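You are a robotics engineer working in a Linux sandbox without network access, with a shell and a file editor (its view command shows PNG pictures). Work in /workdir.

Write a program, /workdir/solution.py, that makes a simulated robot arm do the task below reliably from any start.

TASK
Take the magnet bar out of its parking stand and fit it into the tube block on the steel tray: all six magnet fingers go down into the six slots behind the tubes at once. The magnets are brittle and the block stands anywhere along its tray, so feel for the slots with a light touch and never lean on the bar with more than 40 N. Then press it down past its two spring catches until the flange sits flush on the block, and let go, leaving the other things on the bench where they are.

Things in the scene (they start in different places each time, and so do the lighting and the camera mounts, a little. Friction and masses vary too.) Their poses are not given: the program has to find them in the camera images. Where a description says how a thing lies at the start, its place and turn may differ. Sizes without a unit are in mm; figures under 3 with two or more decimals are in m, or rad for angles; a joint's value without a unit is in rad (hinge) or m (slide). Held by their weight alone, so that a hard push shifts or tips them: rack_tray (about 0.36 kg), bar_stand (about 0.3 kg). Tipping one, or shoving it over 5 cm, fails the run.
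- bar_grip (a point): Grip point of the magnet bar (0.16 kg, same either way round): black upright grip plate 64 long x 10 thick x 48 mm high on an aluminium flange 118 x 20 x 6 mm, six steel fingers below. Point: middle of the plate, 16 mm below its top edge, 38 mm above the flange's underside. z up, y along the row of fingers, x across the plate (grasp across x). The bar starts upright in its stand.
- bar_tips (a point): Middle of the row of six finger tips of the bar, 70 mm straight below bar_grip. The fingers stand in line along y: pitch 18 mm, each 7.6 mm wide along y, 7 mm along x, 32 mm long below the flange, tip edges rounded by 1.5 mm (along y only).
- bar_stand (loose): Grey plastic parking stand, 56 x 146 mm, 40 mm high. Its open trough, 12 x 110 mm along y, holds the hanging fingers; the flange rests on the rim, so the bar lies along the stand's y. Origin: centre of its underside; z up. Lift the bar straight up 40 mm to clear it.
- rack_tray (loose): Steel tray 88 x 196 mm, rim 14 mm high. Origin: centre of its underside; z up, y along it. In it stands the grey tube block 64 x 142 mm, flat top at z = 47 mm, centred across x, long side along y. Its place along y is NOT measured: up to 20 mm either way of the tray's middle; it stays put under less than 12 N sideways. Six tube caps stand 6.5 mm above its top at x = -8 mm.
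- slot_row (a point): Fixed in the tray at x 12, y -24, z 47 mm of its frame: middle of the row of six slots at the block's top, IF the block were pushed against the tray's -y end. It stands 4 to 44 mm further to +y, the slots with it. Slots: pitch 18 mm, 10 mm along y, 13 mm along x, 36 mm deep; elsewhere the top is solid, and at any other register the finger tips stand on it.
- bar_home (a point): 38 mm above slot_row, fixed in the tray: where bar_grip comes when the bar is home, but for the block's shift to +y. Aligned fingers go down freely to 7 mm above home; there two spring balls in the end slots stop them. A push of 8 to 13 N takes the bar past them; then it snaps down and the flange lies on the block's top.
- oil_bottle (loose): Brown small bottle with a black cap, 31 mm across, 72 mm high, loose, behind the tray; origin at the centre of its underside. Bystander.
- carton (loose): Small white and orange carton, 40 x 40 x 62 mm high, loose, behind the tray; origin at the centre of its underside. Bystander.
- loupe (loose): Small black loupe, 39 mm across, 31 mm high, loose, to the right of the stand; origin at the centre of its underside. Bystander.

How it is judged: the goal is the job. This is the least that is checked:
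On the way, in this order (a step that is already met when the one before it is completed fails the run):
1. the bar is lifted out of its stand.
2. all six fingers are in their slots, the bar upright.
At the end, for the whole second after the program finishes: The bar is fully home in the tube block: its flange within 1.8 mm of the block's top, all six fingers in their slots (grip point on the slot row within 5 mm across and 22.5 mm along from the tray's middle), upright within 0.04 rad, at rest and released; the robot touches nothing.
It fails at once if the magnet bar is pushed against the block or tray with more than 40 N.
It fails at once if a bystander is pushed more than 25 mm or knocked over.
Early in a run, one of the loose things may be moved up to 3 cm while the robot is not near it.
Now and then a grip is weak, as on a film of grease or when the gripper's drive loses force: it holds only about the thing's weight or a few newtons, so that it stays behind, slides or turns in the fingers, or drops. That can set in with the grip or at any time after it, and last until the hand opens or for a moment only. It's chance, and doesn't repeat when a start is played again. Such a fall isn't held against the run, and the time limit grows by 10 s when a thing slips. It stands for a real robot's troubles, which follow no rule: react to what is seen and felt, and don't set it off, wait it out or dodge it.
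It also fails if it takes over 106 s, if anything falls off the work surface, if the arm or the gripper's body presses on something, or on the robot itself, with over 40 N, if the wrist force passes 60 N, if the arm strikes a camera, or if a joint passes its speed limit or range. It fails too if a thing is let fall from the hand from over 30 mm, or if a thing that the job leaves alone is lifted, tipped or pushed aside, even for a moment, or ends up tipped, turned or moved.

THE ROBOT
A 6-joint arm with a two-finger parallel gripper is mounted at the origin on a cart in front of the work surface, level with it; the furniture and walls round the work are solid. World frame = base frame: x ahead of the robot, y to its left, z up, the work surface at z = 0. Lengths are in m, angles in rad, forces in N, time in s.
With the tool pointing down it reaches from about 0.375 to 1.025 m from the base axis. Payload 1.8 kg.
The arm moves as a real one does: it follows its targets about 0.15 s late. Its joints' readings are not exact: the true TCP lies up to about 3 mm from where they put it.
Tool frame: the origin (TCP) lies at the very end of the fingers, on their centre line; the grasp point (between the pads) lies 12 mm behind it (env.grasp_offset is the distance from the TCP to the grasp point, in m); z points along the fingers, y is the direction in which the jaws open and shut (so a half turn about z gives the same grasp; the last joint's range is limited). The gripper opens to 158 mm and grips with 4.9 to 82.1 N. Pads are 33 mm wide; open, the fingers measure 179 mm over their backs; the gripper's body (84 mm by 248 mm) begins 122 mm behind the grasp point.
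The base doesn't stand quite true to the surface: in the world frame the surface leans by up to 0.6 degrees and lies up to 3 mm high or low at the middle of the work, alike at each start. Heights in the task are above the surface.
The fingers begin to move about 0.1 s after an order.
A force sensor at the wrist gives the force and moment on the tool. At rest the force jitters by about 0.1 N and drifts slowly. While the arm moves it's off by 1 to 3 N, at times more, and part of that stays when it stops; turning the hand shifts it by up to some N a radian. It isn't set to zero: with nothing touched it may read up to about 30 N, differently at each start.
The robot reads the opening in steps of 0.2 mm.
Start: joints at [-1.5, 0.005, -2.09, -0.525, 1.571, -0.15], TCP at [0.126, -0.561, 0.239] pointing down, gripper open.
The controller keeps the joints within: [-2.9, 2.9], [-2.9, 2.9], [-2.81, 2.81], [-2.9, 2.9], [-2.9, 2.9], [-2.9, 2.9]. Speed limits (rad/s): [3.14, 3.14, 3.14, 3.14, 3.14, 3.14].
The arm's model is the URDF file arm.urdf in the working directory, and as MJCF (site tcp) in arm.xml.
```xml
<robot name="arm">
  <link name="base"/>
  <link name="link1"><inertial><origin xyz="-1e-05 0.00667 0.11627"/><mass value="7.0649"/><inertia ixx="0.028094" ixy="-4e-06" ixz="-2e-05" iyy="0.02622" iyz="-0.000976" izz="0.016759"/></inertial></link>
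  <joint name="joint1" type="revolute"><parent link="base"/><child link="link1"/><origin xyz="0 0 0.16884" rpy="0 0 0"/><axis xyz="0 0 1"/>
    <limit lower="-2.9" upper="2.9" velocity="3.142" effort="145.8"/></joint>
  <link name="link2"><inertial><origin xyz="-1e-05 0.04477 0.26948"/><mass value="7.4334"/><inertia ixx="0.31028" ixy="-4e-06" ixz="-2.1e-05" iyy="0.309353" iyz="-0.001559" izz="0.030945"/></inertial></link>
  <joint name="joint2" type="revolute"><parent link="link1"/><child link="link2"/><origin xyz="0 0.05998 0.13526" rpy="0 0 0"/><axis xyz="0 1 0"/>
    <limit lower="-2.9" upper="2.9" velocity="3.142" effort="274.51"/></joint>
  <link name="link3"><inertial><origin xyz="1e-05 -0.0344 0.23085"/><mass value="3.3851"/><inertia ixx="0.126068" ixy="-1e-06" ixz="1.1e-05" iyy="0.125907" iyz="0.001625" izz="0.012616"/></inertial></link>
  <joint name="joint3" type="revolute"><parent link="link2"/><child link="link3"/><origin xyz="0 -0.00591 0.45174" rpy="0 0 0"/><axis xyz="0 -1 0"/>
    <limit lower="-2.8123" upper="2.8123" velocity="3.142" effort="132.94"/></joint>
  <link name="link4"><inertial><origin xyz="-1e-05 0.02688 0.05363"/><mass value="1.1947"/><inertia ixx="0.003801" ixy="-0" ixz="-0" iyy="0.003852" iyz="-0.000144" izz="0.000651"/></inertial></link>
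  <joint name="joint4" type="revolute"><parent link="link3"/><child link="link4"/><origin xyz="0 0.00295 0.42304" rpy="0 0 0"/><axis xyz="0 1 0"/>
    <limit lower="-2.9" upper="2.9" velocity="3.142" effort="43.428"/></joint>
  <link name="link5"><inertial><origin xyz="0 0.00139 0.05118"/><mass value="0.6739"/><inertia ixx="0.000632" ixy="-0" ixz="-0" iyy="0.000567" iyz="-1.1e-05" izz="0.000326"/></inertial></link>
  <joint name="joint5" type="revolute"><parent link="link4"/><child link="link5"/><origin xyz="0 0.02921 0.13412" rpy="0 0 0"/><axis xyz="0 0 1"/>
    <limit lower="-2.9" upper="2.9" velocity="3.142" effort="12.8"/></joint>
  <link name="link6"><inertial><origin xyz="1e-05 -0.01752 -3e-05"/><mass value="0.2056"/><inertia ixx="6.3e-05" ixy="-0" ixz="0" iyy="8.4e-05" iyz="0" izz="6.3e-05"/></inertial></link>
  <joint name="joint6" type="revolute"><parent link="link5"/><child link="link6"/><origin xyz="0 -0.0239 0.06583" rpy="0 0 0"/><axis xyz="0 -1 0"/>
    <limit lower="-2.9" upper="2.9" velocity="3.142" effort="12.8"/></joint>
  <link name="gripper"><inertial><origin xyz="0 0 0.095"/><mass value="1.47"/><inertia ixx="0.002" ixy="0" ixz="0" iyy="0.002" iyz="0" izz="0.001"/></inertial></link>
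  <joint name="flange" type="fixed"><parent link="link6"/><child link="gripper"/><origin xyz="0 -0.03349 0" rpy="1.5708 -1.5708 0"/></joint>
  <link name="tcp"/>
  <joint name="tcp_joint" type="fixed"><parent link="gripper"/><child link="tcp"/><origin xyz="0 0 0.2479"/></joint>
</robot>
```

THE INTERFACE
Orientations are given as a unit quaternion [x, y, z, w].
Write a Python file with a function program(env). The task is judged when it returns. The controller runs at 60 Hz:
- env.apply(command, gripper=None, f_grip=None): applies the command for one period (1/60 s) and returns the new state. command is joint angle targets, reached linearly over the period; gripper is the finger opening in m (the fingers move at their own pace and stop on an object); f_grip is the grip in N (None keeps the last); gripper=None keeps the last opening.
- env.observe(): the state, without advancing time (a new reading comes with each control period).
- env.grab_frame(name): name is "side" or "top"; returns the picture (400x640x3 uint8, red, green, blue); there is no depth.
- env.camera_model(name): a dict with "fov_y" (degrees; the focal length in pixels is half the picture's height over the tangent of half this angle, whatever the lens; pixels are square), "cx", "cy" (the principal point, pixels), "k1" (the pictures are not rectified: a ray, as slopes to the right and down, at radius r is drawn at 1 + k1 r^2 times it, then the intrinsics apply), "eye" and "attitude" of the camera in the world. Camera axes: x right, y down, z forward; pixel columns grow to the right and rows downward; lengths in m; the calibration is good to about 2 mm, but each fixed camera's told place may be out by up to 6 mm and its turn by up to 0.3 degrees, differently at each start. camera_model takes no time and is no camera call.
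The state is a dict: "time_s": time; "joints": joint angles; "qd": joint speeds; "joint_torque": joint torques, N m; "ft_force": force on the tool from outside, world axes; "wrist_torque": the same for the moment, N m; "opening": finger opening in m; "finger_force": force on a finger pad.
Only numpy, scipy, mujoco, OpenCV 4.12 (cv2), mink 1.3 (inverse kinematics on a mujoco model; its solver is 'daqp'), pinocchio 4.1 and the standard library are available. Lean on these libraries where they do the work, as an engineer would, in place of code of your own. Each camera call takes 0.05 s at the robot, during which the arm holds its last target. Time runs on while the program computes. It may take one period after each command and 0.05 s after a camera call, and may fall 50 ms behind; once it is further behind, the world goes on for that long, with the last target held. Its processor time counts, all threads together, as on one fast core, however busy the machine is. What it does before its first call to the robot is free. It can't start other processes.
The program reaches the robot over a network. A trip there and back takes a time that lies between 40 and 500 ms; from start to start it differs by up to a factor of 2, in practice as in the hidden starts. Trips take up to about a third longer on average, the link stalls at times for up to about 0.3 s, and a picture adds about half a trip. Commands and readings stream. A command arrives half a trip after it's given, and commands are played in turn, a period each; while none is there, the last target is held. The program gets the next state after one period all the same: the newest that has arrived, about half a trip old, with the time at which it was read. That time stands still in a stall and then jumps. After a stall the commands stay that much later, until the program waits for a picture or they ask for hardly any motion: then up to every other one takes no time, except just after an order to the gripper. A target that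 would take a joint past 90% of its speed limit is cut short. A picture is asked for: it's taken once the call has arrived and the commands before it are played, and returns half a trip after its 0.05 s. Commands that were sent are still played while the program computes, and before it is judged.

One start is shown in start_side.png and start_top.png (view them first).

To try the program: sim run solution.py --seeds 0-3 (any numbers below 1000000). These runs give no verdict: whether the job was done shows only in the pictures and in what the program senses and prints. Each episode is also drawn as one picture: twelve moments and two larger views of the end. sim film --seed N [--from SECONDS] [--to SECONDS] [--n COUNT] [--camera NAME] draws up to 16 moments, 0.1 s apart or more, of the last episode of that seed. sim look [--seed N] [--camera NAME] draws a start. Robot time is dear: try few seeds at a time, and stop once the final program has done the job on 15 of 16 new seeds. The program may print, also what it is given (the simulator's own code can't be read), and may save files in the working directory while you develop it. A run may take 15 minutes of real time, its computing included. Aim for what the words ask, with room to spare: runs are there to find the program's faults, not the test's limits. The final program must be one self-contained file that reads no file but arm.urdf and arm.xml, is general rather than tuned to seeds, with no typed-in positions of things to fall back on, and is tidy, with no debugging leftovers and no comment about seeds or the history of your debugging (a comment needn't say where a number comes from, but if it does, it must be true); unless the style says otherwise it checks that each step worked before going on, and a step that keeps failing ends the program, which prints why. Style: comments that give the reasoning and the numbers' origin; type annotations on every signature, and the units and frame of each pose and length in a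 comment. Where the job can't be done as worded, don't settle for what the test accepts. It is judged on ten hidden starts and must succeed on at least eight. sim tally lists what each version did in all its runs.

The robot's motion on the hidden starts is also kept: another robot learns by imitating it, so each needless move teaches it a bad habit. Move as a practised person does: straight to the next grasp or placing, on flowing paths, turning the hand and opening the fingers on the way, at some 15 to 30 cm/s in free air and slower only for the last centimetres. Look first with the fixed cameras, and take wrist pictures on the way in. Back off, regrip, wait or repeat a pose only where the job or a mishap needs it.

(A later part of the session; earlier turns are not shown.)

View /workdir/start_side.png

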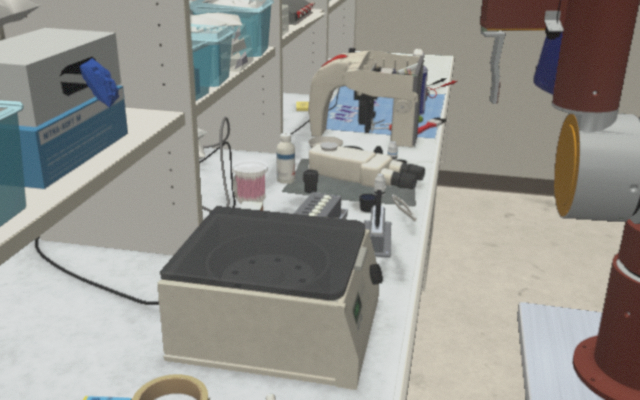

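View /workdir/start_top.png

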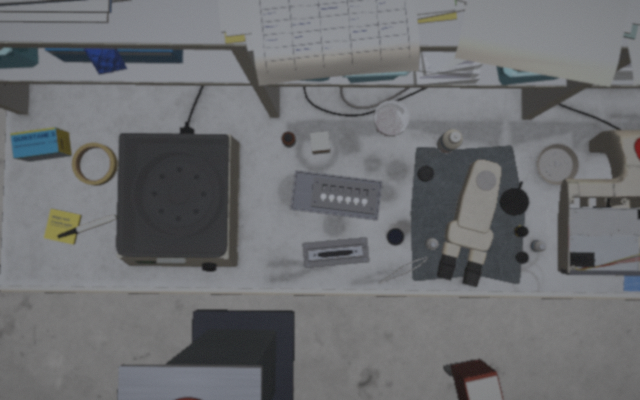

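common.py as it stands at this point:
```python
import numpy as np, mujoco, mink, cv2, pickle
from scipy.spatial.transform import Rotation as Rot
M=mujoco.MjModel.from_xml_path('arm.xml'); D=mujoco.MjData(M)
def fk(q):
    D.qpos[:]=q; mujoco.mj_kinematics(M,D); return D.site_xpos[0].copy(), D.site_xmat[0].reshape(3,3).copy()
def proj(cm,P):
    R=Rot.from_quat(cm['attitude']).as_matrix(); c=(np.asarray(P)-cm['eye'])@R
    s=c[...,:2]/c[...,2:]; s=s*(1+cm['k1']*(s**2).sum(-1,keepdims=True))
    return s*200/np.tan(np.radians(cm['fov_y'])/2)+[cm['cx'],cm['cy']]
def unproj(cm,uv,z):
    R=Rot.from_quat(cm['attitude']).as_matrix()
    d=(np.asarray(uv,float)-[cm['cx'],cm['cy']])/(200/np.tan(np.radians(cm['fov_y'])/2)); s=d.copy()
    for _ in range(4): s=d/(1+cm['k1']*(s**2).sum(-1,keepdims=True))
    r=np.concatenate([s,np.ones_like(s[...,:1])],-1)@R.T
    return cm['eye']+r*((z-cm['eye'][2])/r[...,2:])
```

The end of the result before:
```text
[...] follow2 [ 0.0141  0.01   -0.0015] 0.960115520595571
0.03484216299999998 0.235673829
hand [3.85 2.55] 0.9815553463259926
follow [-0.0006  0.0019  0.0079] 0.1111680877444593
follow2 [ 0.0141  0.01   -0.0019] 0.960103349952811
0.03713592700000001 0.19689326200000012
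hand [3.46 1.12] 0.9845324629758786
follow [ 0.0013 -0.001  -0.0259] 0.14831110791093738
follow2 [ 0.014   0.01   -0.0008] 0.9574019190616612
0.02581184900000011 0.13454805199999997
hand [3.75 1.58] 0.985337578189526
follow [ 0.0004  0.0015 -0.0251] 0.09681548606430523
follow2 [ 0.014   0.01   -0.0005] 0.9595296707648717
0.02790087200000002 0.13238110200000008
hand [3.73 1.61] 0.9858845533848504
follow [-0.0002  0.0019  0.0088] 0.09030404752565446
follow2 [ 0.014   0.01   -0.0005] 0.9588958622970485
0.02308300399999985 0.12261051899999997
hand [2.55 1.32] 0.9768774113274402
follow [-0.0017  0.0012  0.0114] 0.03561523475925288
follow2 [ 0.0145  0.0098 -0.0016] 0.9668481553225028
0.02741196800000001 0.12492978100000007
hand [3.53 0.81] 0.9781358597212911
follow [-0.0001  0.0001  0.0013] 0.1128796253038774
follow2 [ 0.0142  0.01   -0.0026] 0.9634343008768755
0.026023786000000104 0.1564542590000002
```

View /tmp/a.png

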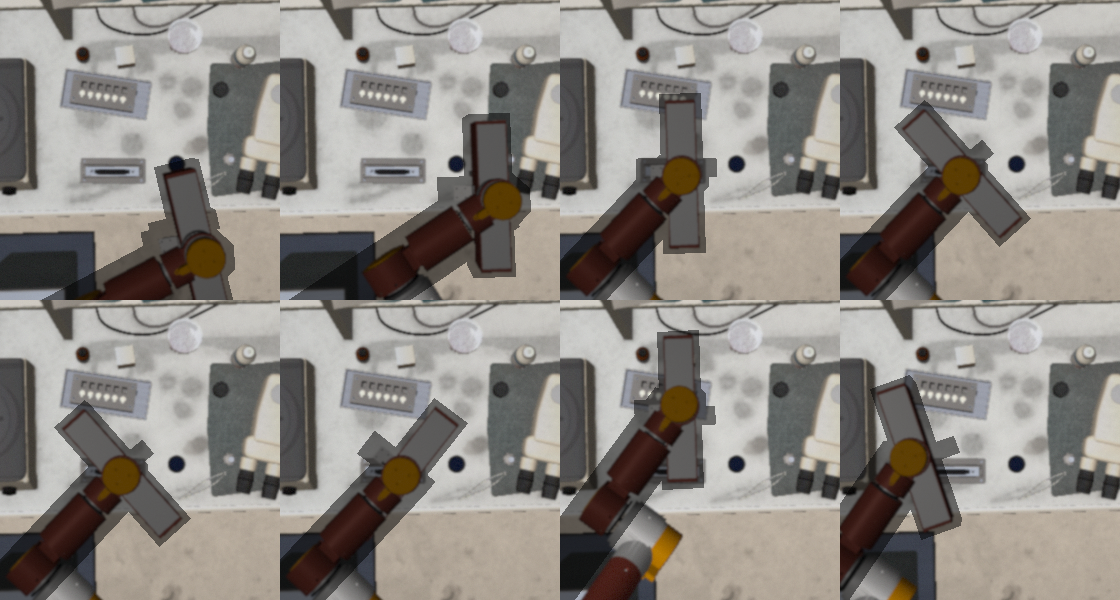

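```bash
cd /workdir; cat > exp1.py <<'E'

def program(env):
    arm=Arm(env); cam=Camera(env.camera_model('top'))
    first=View(cam,env.grab_frame('top')); env.grab_frame('side')
    slots0=find_slots(first); bar=find_bar(first,cam.eye,0.22)
    arm.opening=0.06
    arm.move([np.r_[bar[:2]+[-0.07,-0.12],0.15,0.0]],0.4); arm.hold(0.3)
    v,err=look(arm,cam); bar=find_bar(v,bar,0.045); slots=follow_slots(v,first,slots0)
    g=np.r_[bar[:2]-err,0.055,bar[2]]; up=np.array([0,0,1.,0])
    env.tag='down'; arm.move([g+0.095*up,g+0.08*up,g+0.05*up,g],0.25); arm.hold(0.3); 
    env.tag='close'; arm.opening=0.0; arm.hold(1.0)
    v,err=look(arm,cam,True); env.grab_frame('side')
    d=(bar[:2]-err-arm.pose()[:2])@turn(bar[2]); print('inhand',d*1e3,arm.state['opening'])
    t=np.r_[slots[:2]-err,0.055+0.039,slots[2]]
    env.tag='carry'; arm.move([g+0.07*up,g+0.09*up,t+0.055*up,t+0.04*up],0.25); arm.hold(0.4)
    v,err=look(arm,cam,True); env.grab_frame('side'); slots=follow_slots(v,first,slots0)
    R=turn(slots[2]); t=np.r_[slots[:2]-err-R@[0,d[1]],0.094,slots[2]]
    X=np.r_[R[:,0],0,0]; Y=np.r_[R[:,1],0,0]
    def push(dirn,speed,lim,far,f0):
        p0=arm.target.copy(); s=0
        while s<far:
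            s+=speed*PERIOD; arm.step(p0+dirn*s)
            if -(arm.state['ft_force']-f0)@dirn[:3]>lim: break
        return arm.pose()
    env.tag='touch'; arm.move([t+0.009*Y+0.005*up],0.1); arm.hold(0.5); f0=arm.hold(0.3)
    p=push(-up,0.002,3,0.012,f0); print('top',(p-t)[2]*1e3); arm.hold(1.5)
    env.tag='back'; arm.move([t+0.009*Y+0.005*up],0.1); arm.move([t+0.004*up],0.1); arm.hold(0.5); f0=arm.hold(0.3)
    env.tag='in'; p=push(-up,0.003,4,0.016,f0); print('in',(p-t)[2]*1e3); c=arm.target.copy()
    if (p-t)[2]>-0.006: arm.move([t+0.02*up],0.1); return
    for n,dd in (('x+',X),('x-',-X),('y+',Y),('y-',-Y)):
        env.tag=n; arm.hold(0.5); f0=arm.hold(0.3); p=push(dd,0.0015,1.0,0.007,f0); print(n,((p-t)[:2]@R*1e3).round(2)); env.tag='r'; arm.move([c],0.05)
    arm.hold(0.5); f0=arm.hold(0.3); env.tag='in2'; arm.move([t-0.020*up],0.02)
    env.tag='press'; p=push(-up,0.003,16,0.016,f0); print('home',(p-t)[2]*1e3); arm.hold(0.5)
    env.tag='open'; arm.opening=0.05; arm.hold(0.8); arm.move([t+0.05*up],0.2); arm.hold(0.3); env.grab_frame('side')
E
cat core.py exp1.py rec.py > dev.py; sim run dev.py --seeds 3-5
```

```text
seed 3: stopped at 8.50 s: the arm or the gripper's body pressed on something with over 40 N (gripper body/arm wrist3 on shelf_bins_c3) (8.5 s, 0.42 s of it while the program computed)
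  peaks (forces smoothed over 0.04 s; joint_speed as a share of its limit): {'wrist_N': 41.76, 'joint_speed': 0.29}
  printed:
    slots [ 0.57702959 -0.39390625  0.03722947] 0.9795293517177632
    bar [ 0.45561927 -0.31833831 -0.17907026] 0.9848015388712887
    hand [ 0.69 -2.38] 0.9824435037007171
    bar [ 0.45561102 -0.31831921 -0.17930779] 0.9851200592864954
    follow [-0.      0.0001 -0.002 ] 0.07038859110845463
    follow2 [ 0.0201 -0.008  -0.0016] 0.8943275237721533
    hand [-0.08 -3.26] 0.9897172549157864
    inhand [0.02916262 0.43627521] 0.009976
seed 4: stopped at 11.67 s: the arm or the gripper's body pressed on something with over 40 N (gripper body/arm wrist3 on shelf_bins_c3) (11.67 s, 0.6 s of it while the program computed)
  peaks (forces smoothed over 0.04 s; joint_speed as a share of its limit): {'wrist_N': 41.21, 'joint_speed': 0.29}
  printed:
    slots [ 0.56037067 -0.31198547 -0.18819229] 0.9827128806866806
    bar [ 0.39151943 -0.21775393  0.3718106 ] 0.979977681556032
    hand [-1.86  6.26] 0.9695008728520236
    bar [ 0.3915202  -0.21778182  0.37246307] 0.981686481920754
    follow [-0.     -0.      0.0001] 0.9897343114440132
    hand [-2.86  4.27] 0.962493354590516
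    inhand [0.91633238 1.5776209 ] 0.009976
    hand [-6.16  4.3 ] 0.9642954936887933
    follow [0. 0. 0.] 0.04855212209112192
    follow2 [ 0.0157 -0.012   0.0076] 0.8498998577971097
seed 5: ran (44.46 s, 0.56 s of it while the program computed)
  peaks (forces smoothed over 0.04 s; joint_speed as a share of its limit): {'wrist_N': 14.71, 'joint_speed': 0.36}
  printed:
    slots [ 0.5693647  -0.26392943 -0.09608938] 0.9779918583899052
    bar [ 0.45641473 -0.36372968 -0.46400996] 0.9835166215169322
    hand [-0.37  3.22] 0.9731262860311346
    bar [ 0.45639831 -0.36377052 -0.46347295] 0.9842580883326206
    follow [ 0.     -0.      0.0001] 0.9934078923234103
    hand [-1.32  2.52] 0.9691685447651348
    inhand [0.16674136 0.74218141] 0.009976
    hand [-2.45 -0.24] 0.9658613970345659
    follow [ 0.0009  0.     -0.0282] 0.17927364401107937
    follow2 [-0.012  -0.026   0.0001] 0.9473602790839474
    top -0.14123708817015412
    in -11.03229670020095
    x+ [2.49 0.36]
    x- [-3.58  0.11]
    y+ [-0.56 -1.66]
    y- [ 0.01 -1.81]
    home -32.23370170329248
    data/run_1799213695649347960.pkl
seed 3 drawn, picture: /workdir/pics/film_6_3.png
seed 4 drawn, picture: /workdir/pics/film_6_4.png
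seed 5 drawn, picture: /workdir/pics/film_6_5.png
3 run
```

View /workdir/pics/film_6_3.png

View /workdir/pics/film_6_4.png

```bash
cd /workdir; ls data/run*; sim film --seed 5 --from 5 --to 10 --n 16 --camera top; cat > plot.py <<'E'
from common import *
import sys
def load(f):
    cm,pics,log=pickle.load(open(f,'rb'))
    t=np.array([l[2]['time_s'] for l in log]); c=np.array([fk(l[0])[0] for l in log]); p=np.array([fk(l[2]['joints'])[0] for l in log])
    F=np.array([l[2]['ft_force'] for l in log]); return cm,pics,log,t,c,p,F
if __name__=='__main__':
    cm,pics,log,t,c,p,F=load(sys.argv[1]); a,b,n=float(sys.argv[2]),float(sys.argv[3]),int(sys.argv[4])
    np.set_printoptions(suppress=True,linewidth=200,formatter={'float':lambda x:'%7.2f'%x})
    F0=F[0]; T0=log[0][2]['wrist_torque']
    for i in range(0,len(t),n):
        if a<=t[i]<=b: s=log[i][2]; print('%6.2f %-6s'%(t[i],log[i][3]),c[i]*1e3,p[i]*1e3,F[i]-F0,(s['wrist_torque']-T0),'%.1f %.1f'%(s['opening']*1e3,s['finger_force']))
E
python plot.py data/run_1799213695649347960.pkl 4 50 12
```

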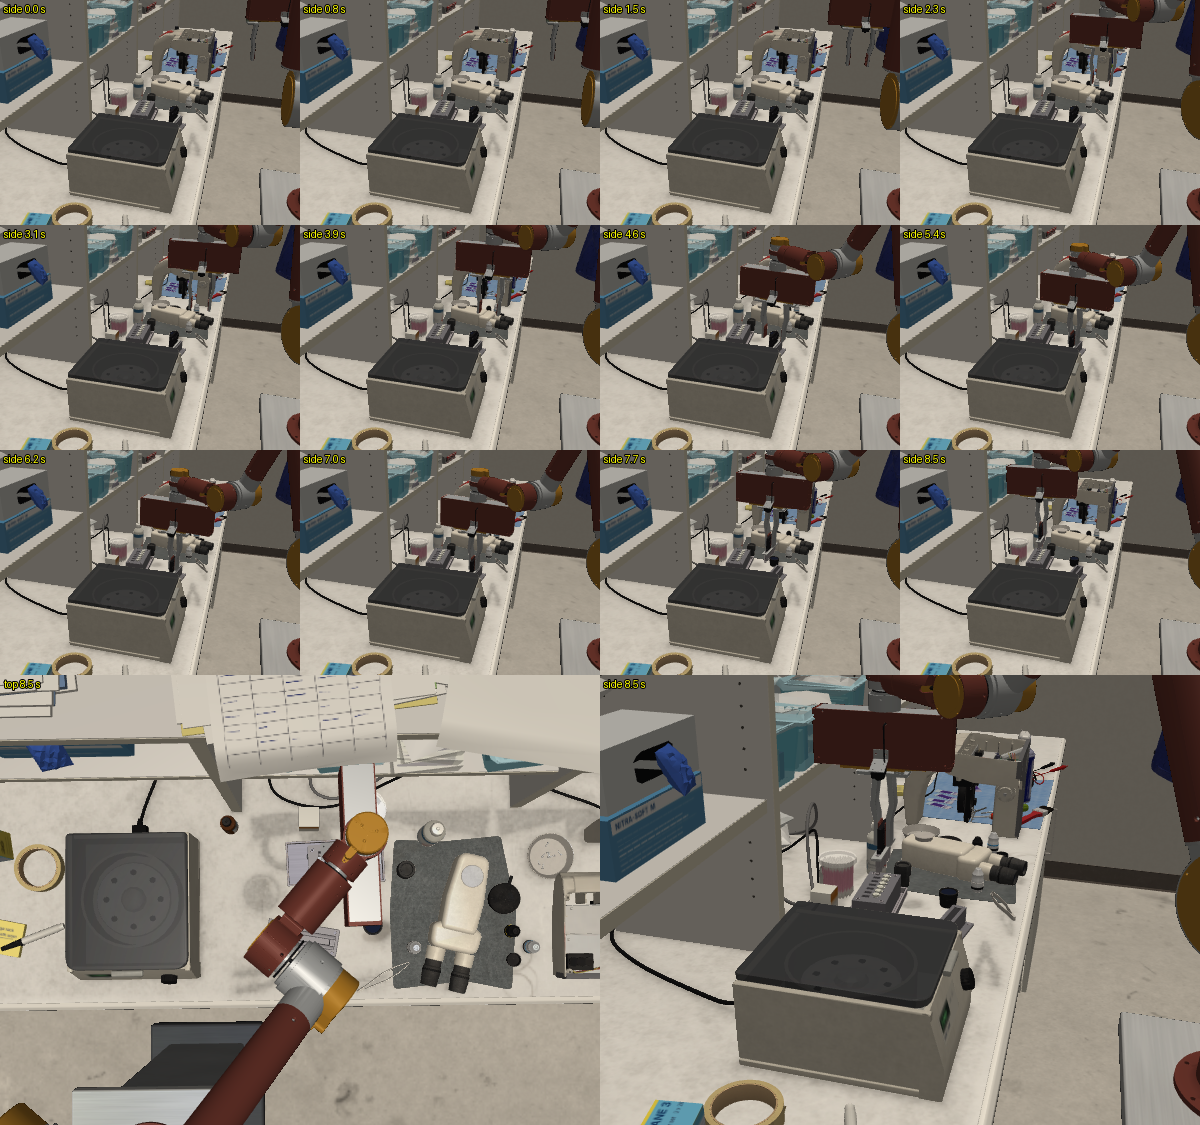

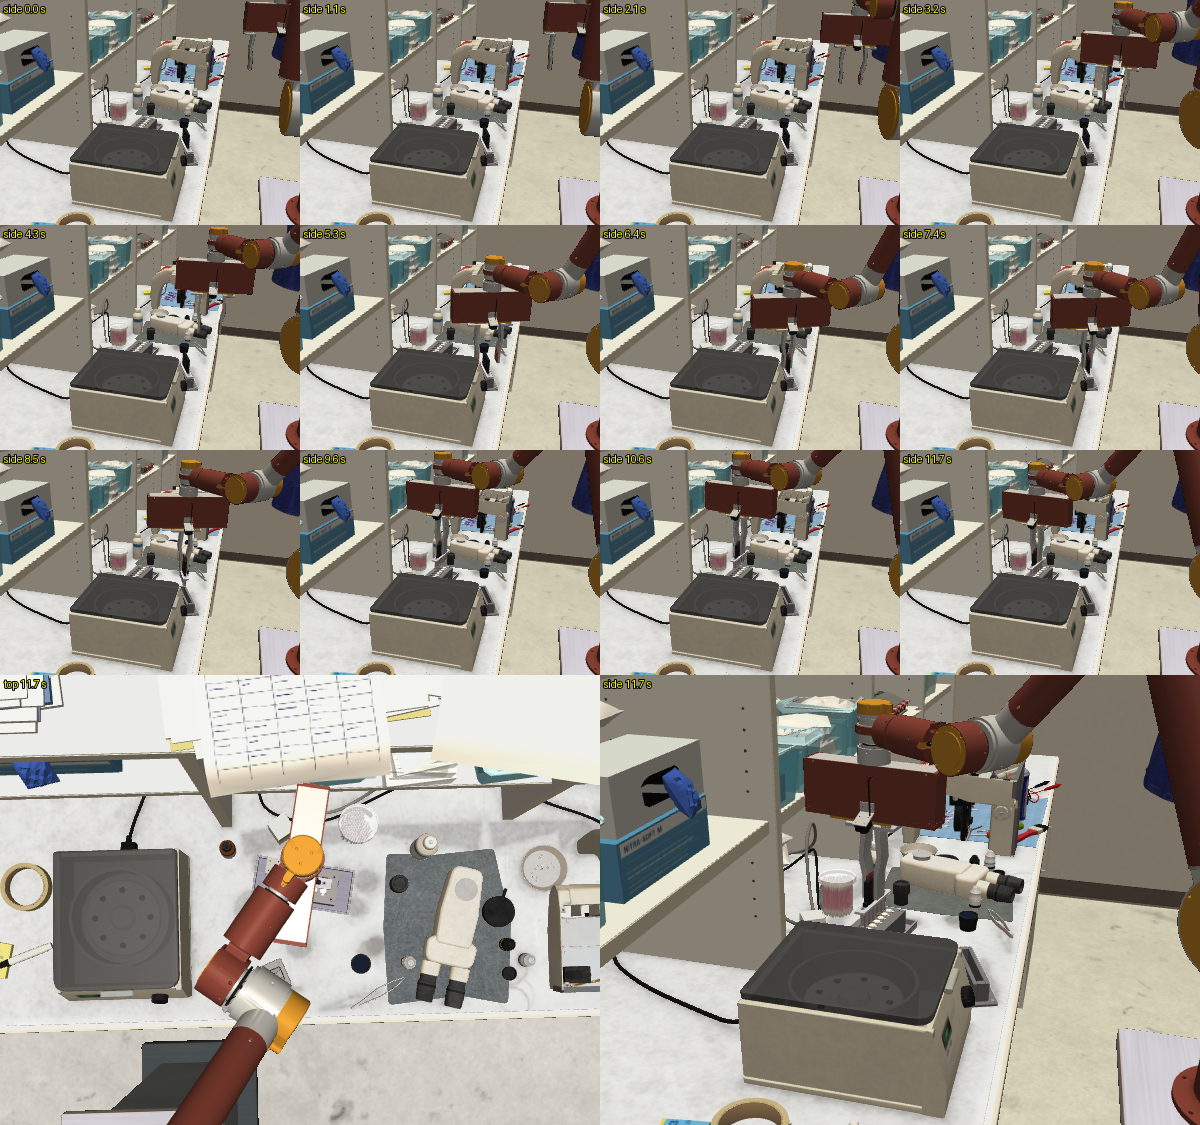

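```text
data/run_1799213695649347960.pkl
picture: /workdir/pics/part_0_5.png
  4.10 down   [ 443.53 -388.96  146.19] [ 404.91 -456.74  149.13] [  -0.07   -0.25    0.13] [   0.07   -0.03   -0.14] 60.0 0.0
  4.30 down   [ 456.77 -366.99  118.55] [ 424.21 -424.95  148.42] [  -0.33   -0.22    1.63] [   0.09   -0.01   -0.18] 60.0 0.0
  4.49 down   [ 456.77 -366.99   81.30] [ 446.94 -388.61  145.36] [   0.72    1.03    1.19] [   0.16   -0.03   -0.21] 60.0 0.0
  4.70 down   [ 456.77 -366.99   60.52] [ 459.68 -371.20  118.82] [   1.49    0.35   -0.38] [   0.15    0.01   -0.20] 60.0 0.0
  4.89 down   [ 456.77 -366.99   55.05] [ 459.44 -369.31   83.68] [   0.78    1.52   -1.58] [   0.15   -0.03   -0.20] 60.0 0.0
  5.08 down   [ 456.77 -366.99   55.00] [ 459.15 -368.94   64.30] [   1.72    1.54   -0.60] [   0.15   -0.07   -0.18] 60.0 0.0
  5.29 close  [ 456.77 -366.99   55.00] [ 457.97 -367.64   56.65] [   1.64    0.04   -0.19] [   0.15   -0.04   -0.18] 60.0 0.0
  5.50 close  [ 456.77 -366.99   55.00] [ 457.54 -367.23   55.86] [   1.84   -0.03    0.03] [   0.14   -0.05   -0.19] 60.0 0.0
  5.69 close  [ 456.77 -366.99   55.00] [ 457.23 -366.87   55.34] [   1.82   -0.41   -0.15] [   0.12   -0.06   -0.20] 20.3 0.0
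  5.89 close  [ 456.77 -366.99   55.00] [ 457.19 -366.84   55.27] [   1.59    0.03    1.13] [   0.21    0.03   -0.19] 10.0 30.0
  6.08 close  [ 456.77 -366.99   55.00] [ 457.19 -366.84   55.26] [   1.33    0.34    2.09] [   0.29    0.11   -0.20] 10.0 30.0
  6.92 carry  [ 456.77 -366.99   55.05] [ 457.23 -366.88   55.26] [   0.95    0.81    4.37] [   0.42    0.23   -0.19] 10.0 30.0
  7.13 carry  [ 456.77 -366.99   60.00] [ 457.23 -366.88   55.26] [   0.73    0.81    4.70] [   0.44    0.25   -0.20] 10.0 30.0
  7.33 carry  [ 456.84 -366.94   79.15] [ 457.23 -366.88   55.26] [   0.89    0.85    4.62] [   0.42    0.26   -0.20] 10.0 30.0
  7.52 carry  [ 458.96 -365.38  114.06] [ 453.96 -362.84   59.51] [   2.49    0.66   -3.24] [   0.14   -0.27   -0.17] 10.0 30.0
  7.72 carry  [ 485.45 -345.85  140.06] [ 454.46 -363.88   85.81] [   2.38   -0.12   -2.43] [   0.12   -0.07   -0.18] 10.0 30.0
  7.92 carry  [ 523.75 -317.62  144.80] [ 460.78 -362.32  122.74] [   1.86   -2.01   -1.33] [  -0.08    0.22   -0.18] 10.0 30.0
  8.12 carry  [ 557.52 -292.74  145.19] [ 494.31 -337.65  140.69] [   1.71    0.17   -3.39] [   0.19    0.16   -0.17] 10.0 30.0
  8.32 carry  [ 580.71 -275.65  141.95] [ 532.25 -311.10  146.38] [   2.33    1.46   -1.75] [   0.16   -0.06   -0.18] 10.0 30.0
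  8.53 carry  [ 590.16 -268.68  135.99] [ 564.61 -287.66  145.06] [   1.66    0.88   -2.04] [   0.16   -0.08   -0.16] 10.0 30.0
  8.72 carry  [ 590.59 -268.37  134.00] [ 582.63 -273.26  139.63] [   3.37    0.03   -1.67] [   0.15   -0.12   -0.14] 10.0 30.0
  8.92 carry  [ 590.59 -268.37  134.00] [ 587.72 -267.58  132.84] [   1.07    0.36   -2.38] [   0.09   -0.04   -0.14] 10.0 30.0
  9.86 touch  [ 590.59 -268.37  134.00] [ 590.38 -268.30  133.67] [   0.81    0.26   -1.78] [   0.11   -0.01   -0.14] 10.0 30.0
 10.08 touch  [ 589.01 -270.72  128.50] [ 590.41 -268.28  133.60] [   0.81    0.05   -1.90] [   0.10   -0.00   -0.14] 10.0 30.0
 10.29 touch  [ 584.28 -277.77  112.08] [ 591.65 -268.98  133.21] [   0.28    0.18   -2.07] [   0.10   -0.01   -0.15] 10.0 30.0
 10.49 touch  [ 580.83 -282.91  100.09] [ 591.12 -272.68  122.81] [   1.32    0.74   -1.30] [   0.13   -0.11   -0.14] 10.0 30.0
 10.69 touch  [ 580.51 -283.38   99.00] [ 583.59 -279.19  105.90] [   0.16    0.17   -2.43] [   0.06   -0.03   -0.14] 10.0 30.0
 10.89 touch  [ 580.51 -283.38   99.00] [ 580.61 -282.95   99.15] [   0.46    0.02   -2.32] [   0.10   -0.00   -0.14] 10.0 30.0
 11.07 touch  [ 580.51 -283.38   99.00] [ 581.04 -283.70   99.59] [   1.10    0.39   -1.72] [   0.09   -0.03   -0.15] 10.0 30.0
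 11.28 touch  [ 580.51 -283.38   99.00] [ 580.60 -283.43   99.15] [   0.70    0.51   -2.34] [   0.10   -0.02   -0.16] 10.0 30.0
 11.49 touch  [ 580.51 -283.38   98.83] [ 580.52 -283.40   99.12] [   0.91    0.41   -2.00] [   0.09   -0.01   -0.15] 10.0 30.0
 11.68 touch  [ 580.51 -283.38   98.43] [ 580.55 -283.42   99.16] [   1.01    0.15   -1.75] [   0.10   -0.02   -0.15] 10.0 30.0
 11.89 touch  [ 580.51 -283.38   98.03] [ 580.28 -283.24   98.35] [   0.85    0.02   -1.98] [   0.10   -0.01   -0.15] 10.0 30.0
 12.09 touch  [ 580.51 -283.38   97.63] [ 580.74 -283.55   98.41] [   1.08    0.33   -1.79] [   0.10   -0.02   -0.14] 10.0 30.0
 12.27 touch  [ 580.51 -283.38   97.23] [ 580.27 -283.22   97.65] [   1.08    0.42   -1.73] [   0.10   -0.02   -0.14] 10.0 30.0
 12.48 touch  [ 580.51 -283.38   96.83] [ 580.47 -283.35   97.41] [   0.98    0.30   -2.00] [   0.09   -0.03   -0.14] 10.0 30.0
 12.68 touch  [ 580.51 -283.38   96.43] [ 580.60 -283.44   97.17] [   0.88    0.20   -1.87] [   0.09   -0.01   -0.15] 10.0 30.0
 12.88 touch  [ 580.51 -283.38   96.03] [ 580.69 -283.51   96.86] [   0.84    0.05   -1.63] [   0.07   -0.04   -0.14] 10.0 30.0
 13.09 touch  [ 580.51 -283.38   95.63] [ 580.36 -283.30   96.08] [   0.95    0.30   -1.85] [   0.09   -0.02   -0.14] 10.0 30.0
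 13.28 touch  [ 580.51 -283.38   95.23] [ 580.46 -283.36   95.82] [   0.92    0.04   -2.00] [   0.09   -0.02   -0.15] 10.0 30.0
 13.49 touch  [ 580.51 -283.38   94.83] [ 580.67 -283.35   95.53] [   0.89   -0.09   -1.92] [   0.08   -0.02   -0.15] 10.0 30.0
 13.68 touch  [ 580.51 -283.38   94.43] [ 580.66 -283.37   95.15] [   0.85   -0.16   -1.92] [   0.06   -0.03   -0.15] 10.0 30.0
 13.89 touch  [ 580.51 -283.38   94.03] [ 580.48 -283.24   94.54] [   0.88   -0.00   -1.89] [   0.07   -0.04   -0.15] 10.0 30.0
 14.08 touch  [ 580.51 -283.38   93.63] [ 580.56 -283.30   94.25] [   0.85    0.02   -2.05] [   0.07   -0.01   -0.16] 10.0 30.0
 14.28 touch  [ 580.51 -283.38   93.23] [ 580.68 -283.37   93.97] [   1.05   -0.03   -1.93] [   0.08   -0.02   -0.14] 10.0 30.0
 14.48 touch  [ 580.51 -283.38   92.83] [ 580.93 -283.50   93.87] [   0.71    0.15   -0.05] [   0.16    0.07   -0.14] 10.0 30.0
 14.68 touch  [ 580.51 -283.38   92.57] [ 581.16 -283.62   93.85] [   0.21    0.42    1.84] [   0.24    0.18   -0.14] 10.0 30.0
 14.89 touch  [ 580.51 -283.38   92.57] [ 581.50 -283.80   93.81] [  -0.35    0.57    5.06] [   0.40    0.35   -0.14] 10.0 30.0
 15.08 touch  [ 580.51 -283.38   92.57] [ 581.53 -283.82   93.80] [  -0.78    1.19    6.39] [   0.49    0.49   -0.14] 10.0 30.0
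 15.26 touch  [ 580.51 -283.38   92.57] [ 581.54 -283.83   93.80] [  -0.82    0.93    6.33] [   0.47    0.46   -0.14] 10.0 30.0
 15.48 touch  [ 580.51 -283.38   92.57] [ 581.54 -283.84   93.80] [  -0.63    1.10    6.26] [   0.45    0.46   -0.15] 10.0 30.0
 15.69 touch  [ 580.51 -283.38   92.57] [ 581.54 -283.85   93.80] [  -0.56    1.04    6.42] [   0.44    0.45   -0.14] 10.0 30.0
 15.88 touch  [ 580.51 -283.38   92.57] [ 581.54 -283.86   93.80] [  -0.65    0.97    6.25] [   0.44    0.44   -0.13] 10.0 30.0
 16.07 touch  [ 580.51 -283.38   92.57] [ 581.54 -283.86   93.80] [  -0.73    0.86    6.30] [   0.42    0.43   -0.14] 10.0 30.0
 16.28 back   [ 580.51 -283.38   98.46] [ 581.54 -283.87   93.80] [  -0.64    0.86    6.29] [   0.40    0.42   -0.13] 10.0 30.0
 16.49 back   [ 579.92 -289.50   98.32] [ 581.53 -283.88   93.80] [  -0.49    0.84    5.97] [   0.40    0.40   -0.14] 10.0 30.0
 16.68 back   [ 579.65 -292.34   98.00] [ 578.75 -282.52   93.95] [   1.56    1.15   -0.02] [   0.21   -0.13   -0.13] 10.0 30.0
 16.87 back   [ 579.65 -292.34   98.00] [ 577.29 -290.49   95.69] [  -0.04   -0.92   -2.04] [  -0.04    0.06   -0.13] 10.0 30.0
 17.08 back   [ 579.65 -292.34   98.00] [ 578.93 -292.02   97.35] [   0.81    0.16   -1.83] [   0.08   -0.00   -0.14] 10.0 30.0
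 17.27 back   [ 579.65 -292.34   98.00] [ 579.38 -292.28   97.75] [   1.11    0.23   -1.64] [   0.11   -0.03   -0.14] 10.0 30.0
 17.48 in     [ 579.65 -292.34   97.70] [ 579.55 -292.34   97.88] [   0.86    0.15   -2.08] [   0.10   -0.02   -0.14] 10.0 30.0
 17.65 in     [ 579.65 -292.34   97.10] [ 579.58 -292.42   97.92] [   0.51    0.23   -2.20] [   0.09   -0.00   -0.14] 10.0 30.0
 17.86 in     [ 579.65 -292.34   96.50] [ 579.51 -292.50   97.92] [   0.71    0.03   -2.44] [   0.10    0.00   -0.14] 10.0 30.0
 18.08 in     [ 579.65 -292.34   95.90] [ 579.51 -292.52   97.92] [   1.04    0.29   -2.10] [   0.09   -0.00   -0.14] 10.0 30.0
 18.28 in     [ 579.65 -292.34   95.30] [ 579.57 -292.53   97.71] [   0.81    0.21   -1.98] [   0.08   -0.03   -0.14] 10.0 30.0
 18.48 in     [ 579.65 -292.34   94.70] [ 579.96 -292.85   96.56] [   1.43   -0.35   -1.75] [   0.08   -0.04   -0.15] 10.0 30.0
 18.68 in     [ 579.65 -292.34   94.10] [ 580.19 -293.01   95.82] [   0.76    0.33   -1.88] [   0.09   -0.00   -0.14] 10.0 30.0
 18.88 in     [ 579.65 -292.34   93.50] [ 580.47 -293.21   95.40] [   0.68    0.09   -1.74] [   0.10   -0.02   -0.14] 10.0 30.0
 19.09 in     [ 579.65 -292.34   92.90] [ 580.13 -292.95   94.45] [   0.80    0.21   -2.15] [   0.10   -0.01   -0.15] 10.0 30.0
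 19.29 in     [ 579.65 -292.34   92.30] [ 579.72 -292.66   93.46] [   0.86    0.09   -1.87] [   0.10   -0.03   -0.15] 10.0 30.0
 19.47 in     [ 579.65 -292.34   91.70] [ 579.64 -292.80   92.96] [   0.85    0.21   -1.56] [   0.01   -0.02   -0.16] 10.0 30.0
 19.68 in     [ 579.65 -292.34   91.10] [ 579.51 -292.92   92.29] [   1.05   -0.12   -1.59] [  -0.08   -0.03   -0.16] 10.0 30.0
 19.88 in     [ 579.65 -292.34   90.50] [ 579.40 -292.91   91.58] [   1.17   -0.48   -1.69] [  -0.12   -0.02   -0.13] 10.0 30.0
 20.09 in     [ 579.65 -292.34   89.90] [ 579.36 -292.91   90.93] [   0.78   -0.85   -1.56] [  -0.13   -0.01   -0.15] 10.0 30.0
 20.28 in     [ 579.65 -292.34   89.30] [ 579.33 -292.91   90.34] [   0.74   -0.66   -1.71] [  -0.13   -0.01   -0.14] 10.0 30.0
 20.49 in     [ 579.65 -292.34   88.70] [ 579.33 -292.91   89.71] [   0.95   -0.68   -1.54] [  -0.18    0.00   -0.15] 10.0 30.0
 20.69 in     [ 579.65 -292.34   88.10] [ 579.44 -292.92   89.19] [   0.92   -1.35   -1.79] [  -0.25    0.01   -0.15] 10.0 30.0
 20.88 in     [ 579.65 -292.34   87.50] [ 579.47 -292.92   88.65] [   0.95   -1.32   -1.47] [  -0.30   -0.01   -0.15] 10.0 30.0
 21.08 in     [ 579.65 -292.34   86.90] [ 579.47 -292.91   88.02] [   0.83   -1.30   -1.23] [  -0.36    0.01   -0.15] 10.0 30.0
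 21.28 in     [ 579.65 -292.34   86.30] [ 579.46 -292.91   87.41] [   1.07   -1.55   -1.12] [  -0.41    0.00   -0.15] 10.0 30.0
 21.48 in     [ 579.65 -292.34   85.70] [ 579.45 -292.91   86.83] [   1.05   -1.75   -1.27] [  -0.45    0.01   -0.15] 10.0 30.0
 21.68 in     [ 579.65 -292.34   85.10] [ 579.44 -292.91   86.20] [   0.87   -1.79   -1.07] [  -0.49    0.02   -0.15] 10.0 30.0
 21.88 in     [ 579.65 -292.34   84.50] [ 579.43 -292.91   85.61] [   0.95   -1.67   -1.43] [  -0.52    0.01   -0.15] 10.0 30.0
 22.09 in     [ 579.65 -292.34   83.90] [ 579.43 -292.91   84.96] [   1.17   -1.80   -1.57] [  -0.56    0.02   -0.15] 10.0 30.0
 22.27 in     [ 579.65 -292.34   83.30] [ 579.45 -292.85   84.43] [   0.72   -2.09   -1.08] [  -0.65    0.08   -0.14] 10.0 30.0
 22.48 in     [ 579.65 -292.34   82.70] [ 579.73 -292.13   83.73] [   0.67   -1.90   -1.25] [  -0.55    0.04   -0.15] 10.0 30.0
 22.69 in     [ 579.65 -292.34   82.10] [ 579.78 -292.14   83.12] [   0.63   -1.75   -1.31] [  -0.55    0.03   -0.13] 10.0 30.0
 22.88 x+     [ 579.65 -292.34   81.95] [ 579.78 -292.14   82.54] [   0.63   -1.73   -1.44] [  -0.55    0.04   -0.14] 10.0 30.0
 23.02 x+     [ 579.65 -292.34   81.95] [ 579.78 -292.14   82.14] [   0.92   -1.86   -1.57] [  -0.56    0.03   -0.14] 10.0 30.0
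 23.28 x+     [ 579.65 -292.34   81.95] [ 579.76 -292.14   81.96] [   0.71   -1.99   -1.23] [  -0.56    0.04   -0.15] 10.0 30.0
 23.48 x+     [ 579.65 -292.34   81.95] [ 579.76 -292.14   81.96] [   0.67   -1.89   -1.42] [  -0.55    0.04   -0.14] 10.0 30.0
 23.68 x+     [ 579.87 -292.36   81.95] [ 579.76 -292.14   81.96] [   0.64   -1.91   -1.28] [  -0.56    0.05   -0.15] 10.0 30.0
 23.88 x+     [ 580.17 -292.39   81.95] [ 579.76 -292.14   81.96] [   0.74   -1.84   -1.52] [  -0.54    0.04   -0.15] 10.0 30.0
 24.09 x+     [ 580.47 -292.42   81.95] [ 579.78 -292.14   81.84] [   0.81   -2.05   -1.26] [  -0.57    0.03   -0.14] 10.0 30.0
 24.29 x+     [ 580.77 -292.45   81.95] [ 579.58 -292.03   81.26] [   0.71   -1.92   -1.25] [  -0.58    0.02   -0.15] 10.0 30.0
 24.47 x+     [ 581.07 -292.48   81.95] [ 579.54 -292.01   81.08] [   0.83   -2.05   -1.56] [  -0.60   -0.00   -0.15] 10.0 30.0
 24.65 x+     [ 581.37 -292.51   81.95] [ 579.49 -291.97   80.85] [   0.59   -1.86   -1.56] [  -0.56    0.06   -0.14] 10.0 30.0
 24.88 x+     [ 581.67 -292.53   81.95] [ 581.02 -292.15   81.57] [   0.76   -1.08   -1.85] [  -0.22    0.07   -0.15] 10.0 30.0
 25.09 x+     [ 581.96 -292.56   81.95] [ 581.97 -292.20   82.05] [   0.83   -1.02   -2.04] [  -0.27    0.09   -0.15] 10.0 30.0
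 25.28 r      [ 581.95 -292.56   81.95] [ 582.17 -292.22   82.01] [  -0.26   -0.65   -1.58] [  -0.09    0.38   -0.13] 10.0 30.0
 25.49 x-     [ 579.65 -292.34   81.95] [ 582.21 -292.23   81.83] [  -0.56   -0.16   -1.58] [   0.02    0.49   -0.12] 10.0 30.0
 25.68 x-     [ 579.65 -292.34   81.95] [ 582.21 -292.23   81.83] [  -0.49   -0.07   -1.65] [   0.05    0.42   -0.13] 10.0 30.0
 25.88 x-     [ 579.65 -292.34   81.95] [ 581.49 -292.12   81.40] [   1.17   -1.19   -1.34] [  -0.35   -0.06   -0.14] 10.0 30.0
 26.09 x-     [ 579.65 -292.34   81.95] [ 579.93 -291.57   80.98] [   0.64   -1.70   -2.18] [  -0.50   -0.03   -0.14] 10.0 30.0
 26.28 x-     [ 579.50 -292.33   81.95] [ 579.73 -291.47   81.53] [   0.81   -1.76   -2.36] [  -0.48    0.00   -0.15] 10.0 30.0
 26.48 x-     [ 579.20 -292.30   81.95] [ 579.67 -291.45   81.71] [   0.99   -1.76   -2.33] [  -0.51   -0.02   -0.13] 10.0 30.0
 26.67 x-     [ 578.90 -292.27   81.95] [ 579.52 -291.42   81.84] [   1.37   -1.30   -1.79] [  -0.46   -0.08   -0.15] 10.0 30.0
 26.89 x-     [ 578.60 -292.24   81.95] [ 578.86 -291.45   81.57] [   0.74   -0.44   -1.58] [  -0.15    0.02   -0.13] 10.0 30.0
 27.05 x-     [ 578.31 -292.21   81.95] [ 578.81 -291.46   81.61] [   1.16   -0.20   -2.13] [  -0.01   -0.01   -0.16] 10.0 30.0
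 27.27 x-     [ 578.01 -292.18   81.95] [ 578.70 -291.49   81.78] [   0.92    0.42   -1.97] [   0.10   -0.03   -0.15] 10.0 30.0
 27.48 x-     [ 577.71 -292.15   81.95] [ 578.45 -291.65   81.90] [   1.08    0.12   -1.87] [   0.10   -0.01   -0.14] 10.0 30.0
 27.68 x-     [ 577.41 -292.12   81.95] [ 578.03 -291.89   81.93] [   0.99   -0.01   -1.64] [   0.09   -0.02   -0.14] 10.0 30.0
 27.88 x-     [ 577.11 -292.10   81.95] [ 577.64 -292.03   81.95] [   0.82    0.11   -2.13] [   0.09   -0.01   -0.13] 10.0 30.0
 28.07 x-     [ 576.81 -292.07   81.95] [ 577.32 -292.06   81.95] [   0.75    0.12   -1.78] [   0.08   -0.03   -0.16] 10.0 30.0
 28.29 x-     [ 576.51 -292.04   81.95] [ 576.99 -292.07   81.96] [   1.00    0.11   -2.16] [   0.09   -0.02   -0.15] 10.0 30.0
 28.45 x-     [ 576.22 -292.01   81.95] [ 576.73 -292.05   81.95] [   1.09    0.16   -2.01] [   0.09   -0.01   -0.14] 10.0 30.0
 28.68 x-     [ 575.92 -291.98   81.95] [ 576.41 -292.03   81.96] [   0.76    0.04   -1.97] [   0.09   -0.02   -0.14] 10.0 30.0
 28.89 x-     [ 575.62 -291.95   81.95] [ 576.19 -291.98   82.02] [   1.03    0.06   -1.85] [   0.08   -0.09   -0.14] 10.0 30.0
 29.08 x-     [ 575.32 -291.92   81.95] [ 576.13 -291.93   82.16] [   1.59   -0.01   -2.36] [   0.06   -0.26   -0.11] 10.0 30.0
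 29.25 r      [ 577.02 -292.09   81.95] [ 576.08 -291.87   82.28] [   2.31   -0.06   -2.10] [   0.02   -0.44   -0.09] 10.0 30.0
 29.49 y+     [ 579.65 -292.34   81.95] [ 575.84 -291.84   82.30] [   2.60    0.04   -1.84] [   0.09   -0.58   -0.15] 10.0 30.0
 29.68 y+     [ 579.65 -292.34   81.95] [ 576.48 -293.53   83.16] [  -0.62    0.16   -1.66] [   0.33    0.22   -0.13] 10.0 30.0
 29.87 y+     [ 579.65 -292.34   81.95] [ 578.82 -293.96   83.21] [   0.55    1.47   -1.75] [   0.61   -0.04   -0.15] 10.0 30.0
 30.09 y+     [ 579.65 -292.34   81.95] [ 578.86 -294.02   82.26] [   0.92    2.00   -1.25] [   0.63   -0.07   -0.15] 10.0 30.0
 30.27 r      [ 579.66 -292.26   81.95] [ 578.98 -293.93   82.11] [   0.80    0.45   -1.59] [   0.21   -0.01   -0.15] 10.0 30.0
 30.48 y-     [ 579.65 -292.34   81.95] [ 579.36 -293.31   82.14] [   1.01    0.08   -1.83] [   0.11   -0.03   -0.15] 10.0 30.0
 30.67 y-     [ 579.65 -292.34   81.95] [ 579.47 -292.97   82.11] [   1.10    0.29   -1.63] [   0.09   -0.03   -0.15] 10.0 30.0
 30.89 y-     [ 579.65 -292.34   81.95] [ 579.46 -292.88   82.08] [   0.94    0.12   -1.75] [   0.10   -0.04   -0.15] 10.0 30.0
 31.08 y-     [ 579.65 -292.34   81.95] [ 579.46 -292.86   82.08] [   1.03    0.24   -2.07] [   0.10   -0.02   -0.15] 10.0 30.0
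 31.29 y-     [ 579.63 -292.54   81.95] [ 579.46 -292.86   82.07] [   0.91    0.26   -1.73] [   0.10   -0.01   -0.15] 10.0 30.0
 31.48 y-     [ 579.60 -292.84   81.95] [ 579.46 -292.86   82.07] [   0.97    0.29   -1.75] [   0.10   -0.03   -0.15] 10.0 30.0
 31.68 y-     [ 579.57 -293.14   81.95] [ 579.46 -292.86   82.07] [   0.93    0.16   -1.83] [   0.09   -0.03   -0.14] 10.0 30.0
 31.88 y-     [ 579.54 -293.43   81.95] [ 579.70 -293.00   82.17] [   0.84    0.29   -1.81] [   0.09   -0.03   -0.15] 10.0 30.0
 32.08 y-     [ 579.52 -293.73   81.95] [ 579.81 -292.96   81.93] [   0.76   -0.06   -1.94] [   0.07   -0.04   -0.15] 10.0 30.0
 32.27 y-     [ 579.49 -294.03   81.95] [ 579.78 -292.61   81.79] [   0.96    0.23   -1.85] [   0.09   -0.02   -0.14] 10.0 30.0
 32.48 y-     [ 579.46 -294.33   81.95] [ 579.85 -292.51   81.79] [   0.86    0.03   -1.78] [   0.09    0.01   -0.14] 10.0 30.0
 32.68 y-     [ 579.43 -294.63   81.95] [ 580.36 -292.80   82.20] [   0.80    0.03   -1.74] [   0.09   -0.02   -0.15] 10.0 30.0
 32.88 y-     [ 579.40 -294.93   81.95] [ 579.76 -293.84   81.91] [   1.01   -0.18   -1.97] [   0.06   -0.03   -0.15] 10.0 30.0
 33.08 y-     [ 579.37 -295.23   81.95] [ 579.47 -294.10   81.58] [   0.96    0.43   -1.93] [   0.24   -0.05   -0.14] 10.0 30.0
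 33.27 r      [ 579.47 -294.20   81.95] [ 579.61 -294.17   81.65] [   1.10    1.61   -2.02] [   0.53   -0.01   -0.16] 10.0 30.0
 33.46 r      [ 579.65 -292.34   81.95] [ 579.72 -294.22   81.71] [   0.85    2.10   -2.09] [   0.72    0.03   -0.15] 10.0 30.0
 33.68 r      [ 579.65 -292.34   81.95] [ 579.71 -294.28   81.72] [   1.17    1.99   -2.27] [   0.72   -0.06   -0.14] 10.0 30.0
 33.89 r      [ 579.65 -292.34   81.95] [ 579.58 -294.66   81.81] [   1.53    2.06   -2.17] [   0.70   -0.16   -0.15] 10.0 30.0
 34.08 r      [ 579.65 -292.34   81.95] [ 579.51 -294.78   81.85] [   1.42    1.77   -1.99] [   0.58   -0.14   -0.15] 10.0 30.0
 34.28 in2    [ 579.65 -292.34   81.72] [ 578.41 -294.37   81.14] [   1.08    0.23   -1.90] [   0.10   -0.02   -0.13] 10.0 30.0
 34.48 in2    [ 579.65 -292.34   79.12] [ 578.44 -293.36   80.82] [   1.02    0.17   -1.89] [   0.10   -0.03   -0.15] 10.0 30.0
 34.68 in2    [ 579.65 -292.34   75.42] [ 578.38 -292.96   80.59] [   0.69    0.28   -1.98] [   0.10   -0.01   -0.14] 10.0 30.0
 34.88 in2    [ 579.65 -292.34   74.01] [ 580.48 -293.54   81.48] [   1.07    0.11   -1.05] [   0.11   -0.03   -0.13] 10.0 30.0
 35.09 press  [ 579.65 -292.34   73.50] [ 579.45 -292.37   75.52] [   0.61    0.51   -2.64] [   0.12   -0.01   -0.13] 10.0 30.0
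 35.28 press  [ 579.65 -292.34   72.90] [ 579.76 -292.42   74.22] [   0.98    0.00   -1.96] [   0.10   -0.02   -0.15] 10.0 30.0
 35.47 press  [ 579.65 -292.34   72.30] [ 579.87 -292.44   73.53] [   1.00    0.36   -1.75] [   0.10   -0.03   -0.15] 10.0 30.0
 35.67 press  [ 579.65 -292.34   71.70] [ 579.59 -292.36   72.72] [   0.71    0.04   -1.90] [   0.04   -0.01   -0.13] 10.0 30.0
 35.88 press  [ 579.65 -292.34   71.10] [ 579.61 -292.37   72.12] [   0.86    0.18   -1.78] [   0.09   -0.01   -0.15] 10.0 30.0
 36.06 press  [ 579.65 -292.34   70.50] [ 579.66 -292.37   71.62] [   0.96    0.10   -2.00] [   0.03   -0.01   -0.15] 10.0 30.0
 36.29 press  [ 579.65 -292.34   69.90] [ 579.66 -292.36   70.92] [   0.90    0.09   -1.81] [   0.03   -0.01   -0.15] 10.0 30.0
 36.46 press  [ 579.65 -292.34   69.30] [ 579.65 -292.36   70.41] [   0.98   -0.01   -1.90] [   0.04   -0.02   -0.15] 10.0 30.0
 36.68 press  [ 579.65 -292.34   68.70] [ 579.80 -292.47   69.92] [   0.83   -0.26   -1.30] [   0.03   -0.01   -0.14] 10.0 30.0
 36.88 press  [ 579.65 -292.34   68.10] [ 579.89 -292.78   69.55] [   0.77   -0.59   -0.76] [  -0.06    0.00   -0.15] 10.0 30.0
 37.07 press  [ 579.65 -292.34   67.50] [ 579.87 -293.11   69.11] [   0.64   -1.21    0.06] [  -0.26    0.03   -0.14] 10.0 30.0
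 37.19 press  [ 579.65 -292.34   66.90] [ 579.88 -293.28   68.82] [   0.56   -1.57    0.61] [  -0.38    0.06   -0.13] 10.0 30.0
 37.48 press  [ 579.65 -292.34   66.30] [ 580.12 -293.24   68.26] [   0.49   -1.97    2.47] [  -0.46    0.10   -0.13] 10.0 30.0
 37.68 press  [ 579.65 -292.34   65.70] [ 580.07 -293.03   67.86] [   0.83   -2.18    2.95] [  -0.57   -0.07   -0.16] 10.0 30.0
 37.88 press  [ 579.65 -292.34   65.10] [ 579.61 -292.63   66.69] [   1.51   -2.03    1.55] [  -0.62   -0.16   -0.16] 10.0 30.0
 38.08 press  [ 579.65 -292.34   64.50] [ 578.60 -291.90   64.96] [   1.19   -1.71   -1.68] [  -0.59   -0.15   -0.15] 10.0 30.0
 38.28 press  [ 579.65 -292.34   63.90] [ 577.88 -290.46   63.22] [   0.51   -1.40   -4.67] [  -0.33    0.07   -0.14] 10.0 30.0
 38.48 press  [ 579.65 -292.34   63.30] [ 578.06 -290.59   63.02] [  -0.35   -0.80   -5.41] [  -0.19    0.32   -0.14] 10.0 30.0
 38.67 press  [ 579.65 -292.34   62.70] [ 578.47 -290.73   62.88] [  -0.52   -0.53   -5.61] [  -0.11    0.36   -0.14] 10.0 30.0
 38.89 press  [ 579.65 -292.34   62.10] [ 578.97 -290.86   62.70] [  -0.28   -0.39   -5.81] [  -0.03    0.32   -0.14] 10.0 30.0
 39.08 press  [ 579.65 -292.34   61.50] [ 579.35 -291.00   62.46] [  -0.04   -0.21   -5.17] [   0.02    0.25   -0.15] 10.0 30.0
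 39.28 press  [ 579.65 -292.34   60.90] [ 579.86 -291.07   62.27] [   0.20   -0.26   -4.16] [   0.09    0.18   -0.15] 10.0 30.0
 39.49 press  [ 579.65 -292.34   60.30] [ 580.31 -291.18   62.02] [   0.49    0.48   -2.91] [   0.24    0.06   -0.15] 10.0 30.0
 39.68 press  [ 579.65 -292.34   59.70] [ 580.67 -291.36   61.87] [  -0.00    1.94    0.04] [   0.55    0.19   -0.19] 10.0 30.0
 39.88 press  [ 579.65 -292.34   59.10] [ 581.27 -291.58   61.82] [  -0.46    3.10    2.85] [   0.92    0.38   -0.19] 10.0 30.0
 40.08 press  [ 579.65 -292.34   58.50] [ 581.63 -292.19   61.78] [  -1.65    3.30    7.30] [   1.19    0.75   -0.15] 10.0 30.0
 40.29 press  [ 579.65 -292.34   57.95] [ 582.01 -292.65   61.77] [  -2.14    3.17    9.64] [   1.31    0.96   -0.13] 10.0 30.0
 40.48 press  [ 579.65 -292.34   57.95] [ 582.38 -293.01   61.75] [  -2.92    3.51   11.53] [   1.41    1.16   -0.12] 10.0 30.0
 40.68 press  [ 579.65 -292.34   57.95] [ 582.78 -293.38   61.74] [  -2.89    3.89   13.44] [   1.49    1.31   -0.11] 10.0 30.0
 40.88 open   [ 579.65 -292.34   57.95] [ 582.99 -293.56   61.73] [  -3.22    3.54   14.18] [   1.54    1.38   -0.10] 10.0 30.0
 41.08 open   [ 579.65 -292.34   57.95] [ 582.29 -294.19   61.11] [   0.91   -0.98    2.32] [  -0.03   -0.03   -0.15] 13.2 0.0
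 41.28 open   [ 579.65 -292.34   57.95] [ 581.23 -293.90   59.32] [   1.21    0.06    0.21] [   0.05   -0.02   -0.15] 48.7 0.0
 41.48 open   [ 579.65 -292.34   57.95] [ 581.17 -293.78   59.19] [   1.13   -0.07    0.35] [   0.07   -0.01   -0.15] 50.1 0.0
 41.68 open   [ 579.65 -292.34   60.07] [ 581.35 -293.39   59.11] [   0.89   -0.26   -0.07] [   0.06   -0.01   -0.15] 50.1 0.0
 41.88 open   [ 579.65 -292.34   84.65] [ 581.48 -293.21   59.12] [   0.96   -0.20    0.38] [   0.06   -0.03   -0.14] 50.1 0.0
 42.09 open   [ 579.65 -292.34  123.20] [ 576.00 -289.55   61.71] [   0.33    0.04   -2.10] [   0.11   -0.03   -0.15] 50.1 0.0
 42.27 open   [ 579.65 -292.34  143.17] [ 575.91 -289.70   90.49] [  -0.46    0.69   -1.38] [   0.08   -0.01   -0.14] 50.1 0.0
 42.48 open   [ 579.65 -292.34  144.00] [ 577.65 -290.80  128.10] [   0.68    0.41    0.20] [   0.09   -0.02   -0.14] 50.1 0.0
```

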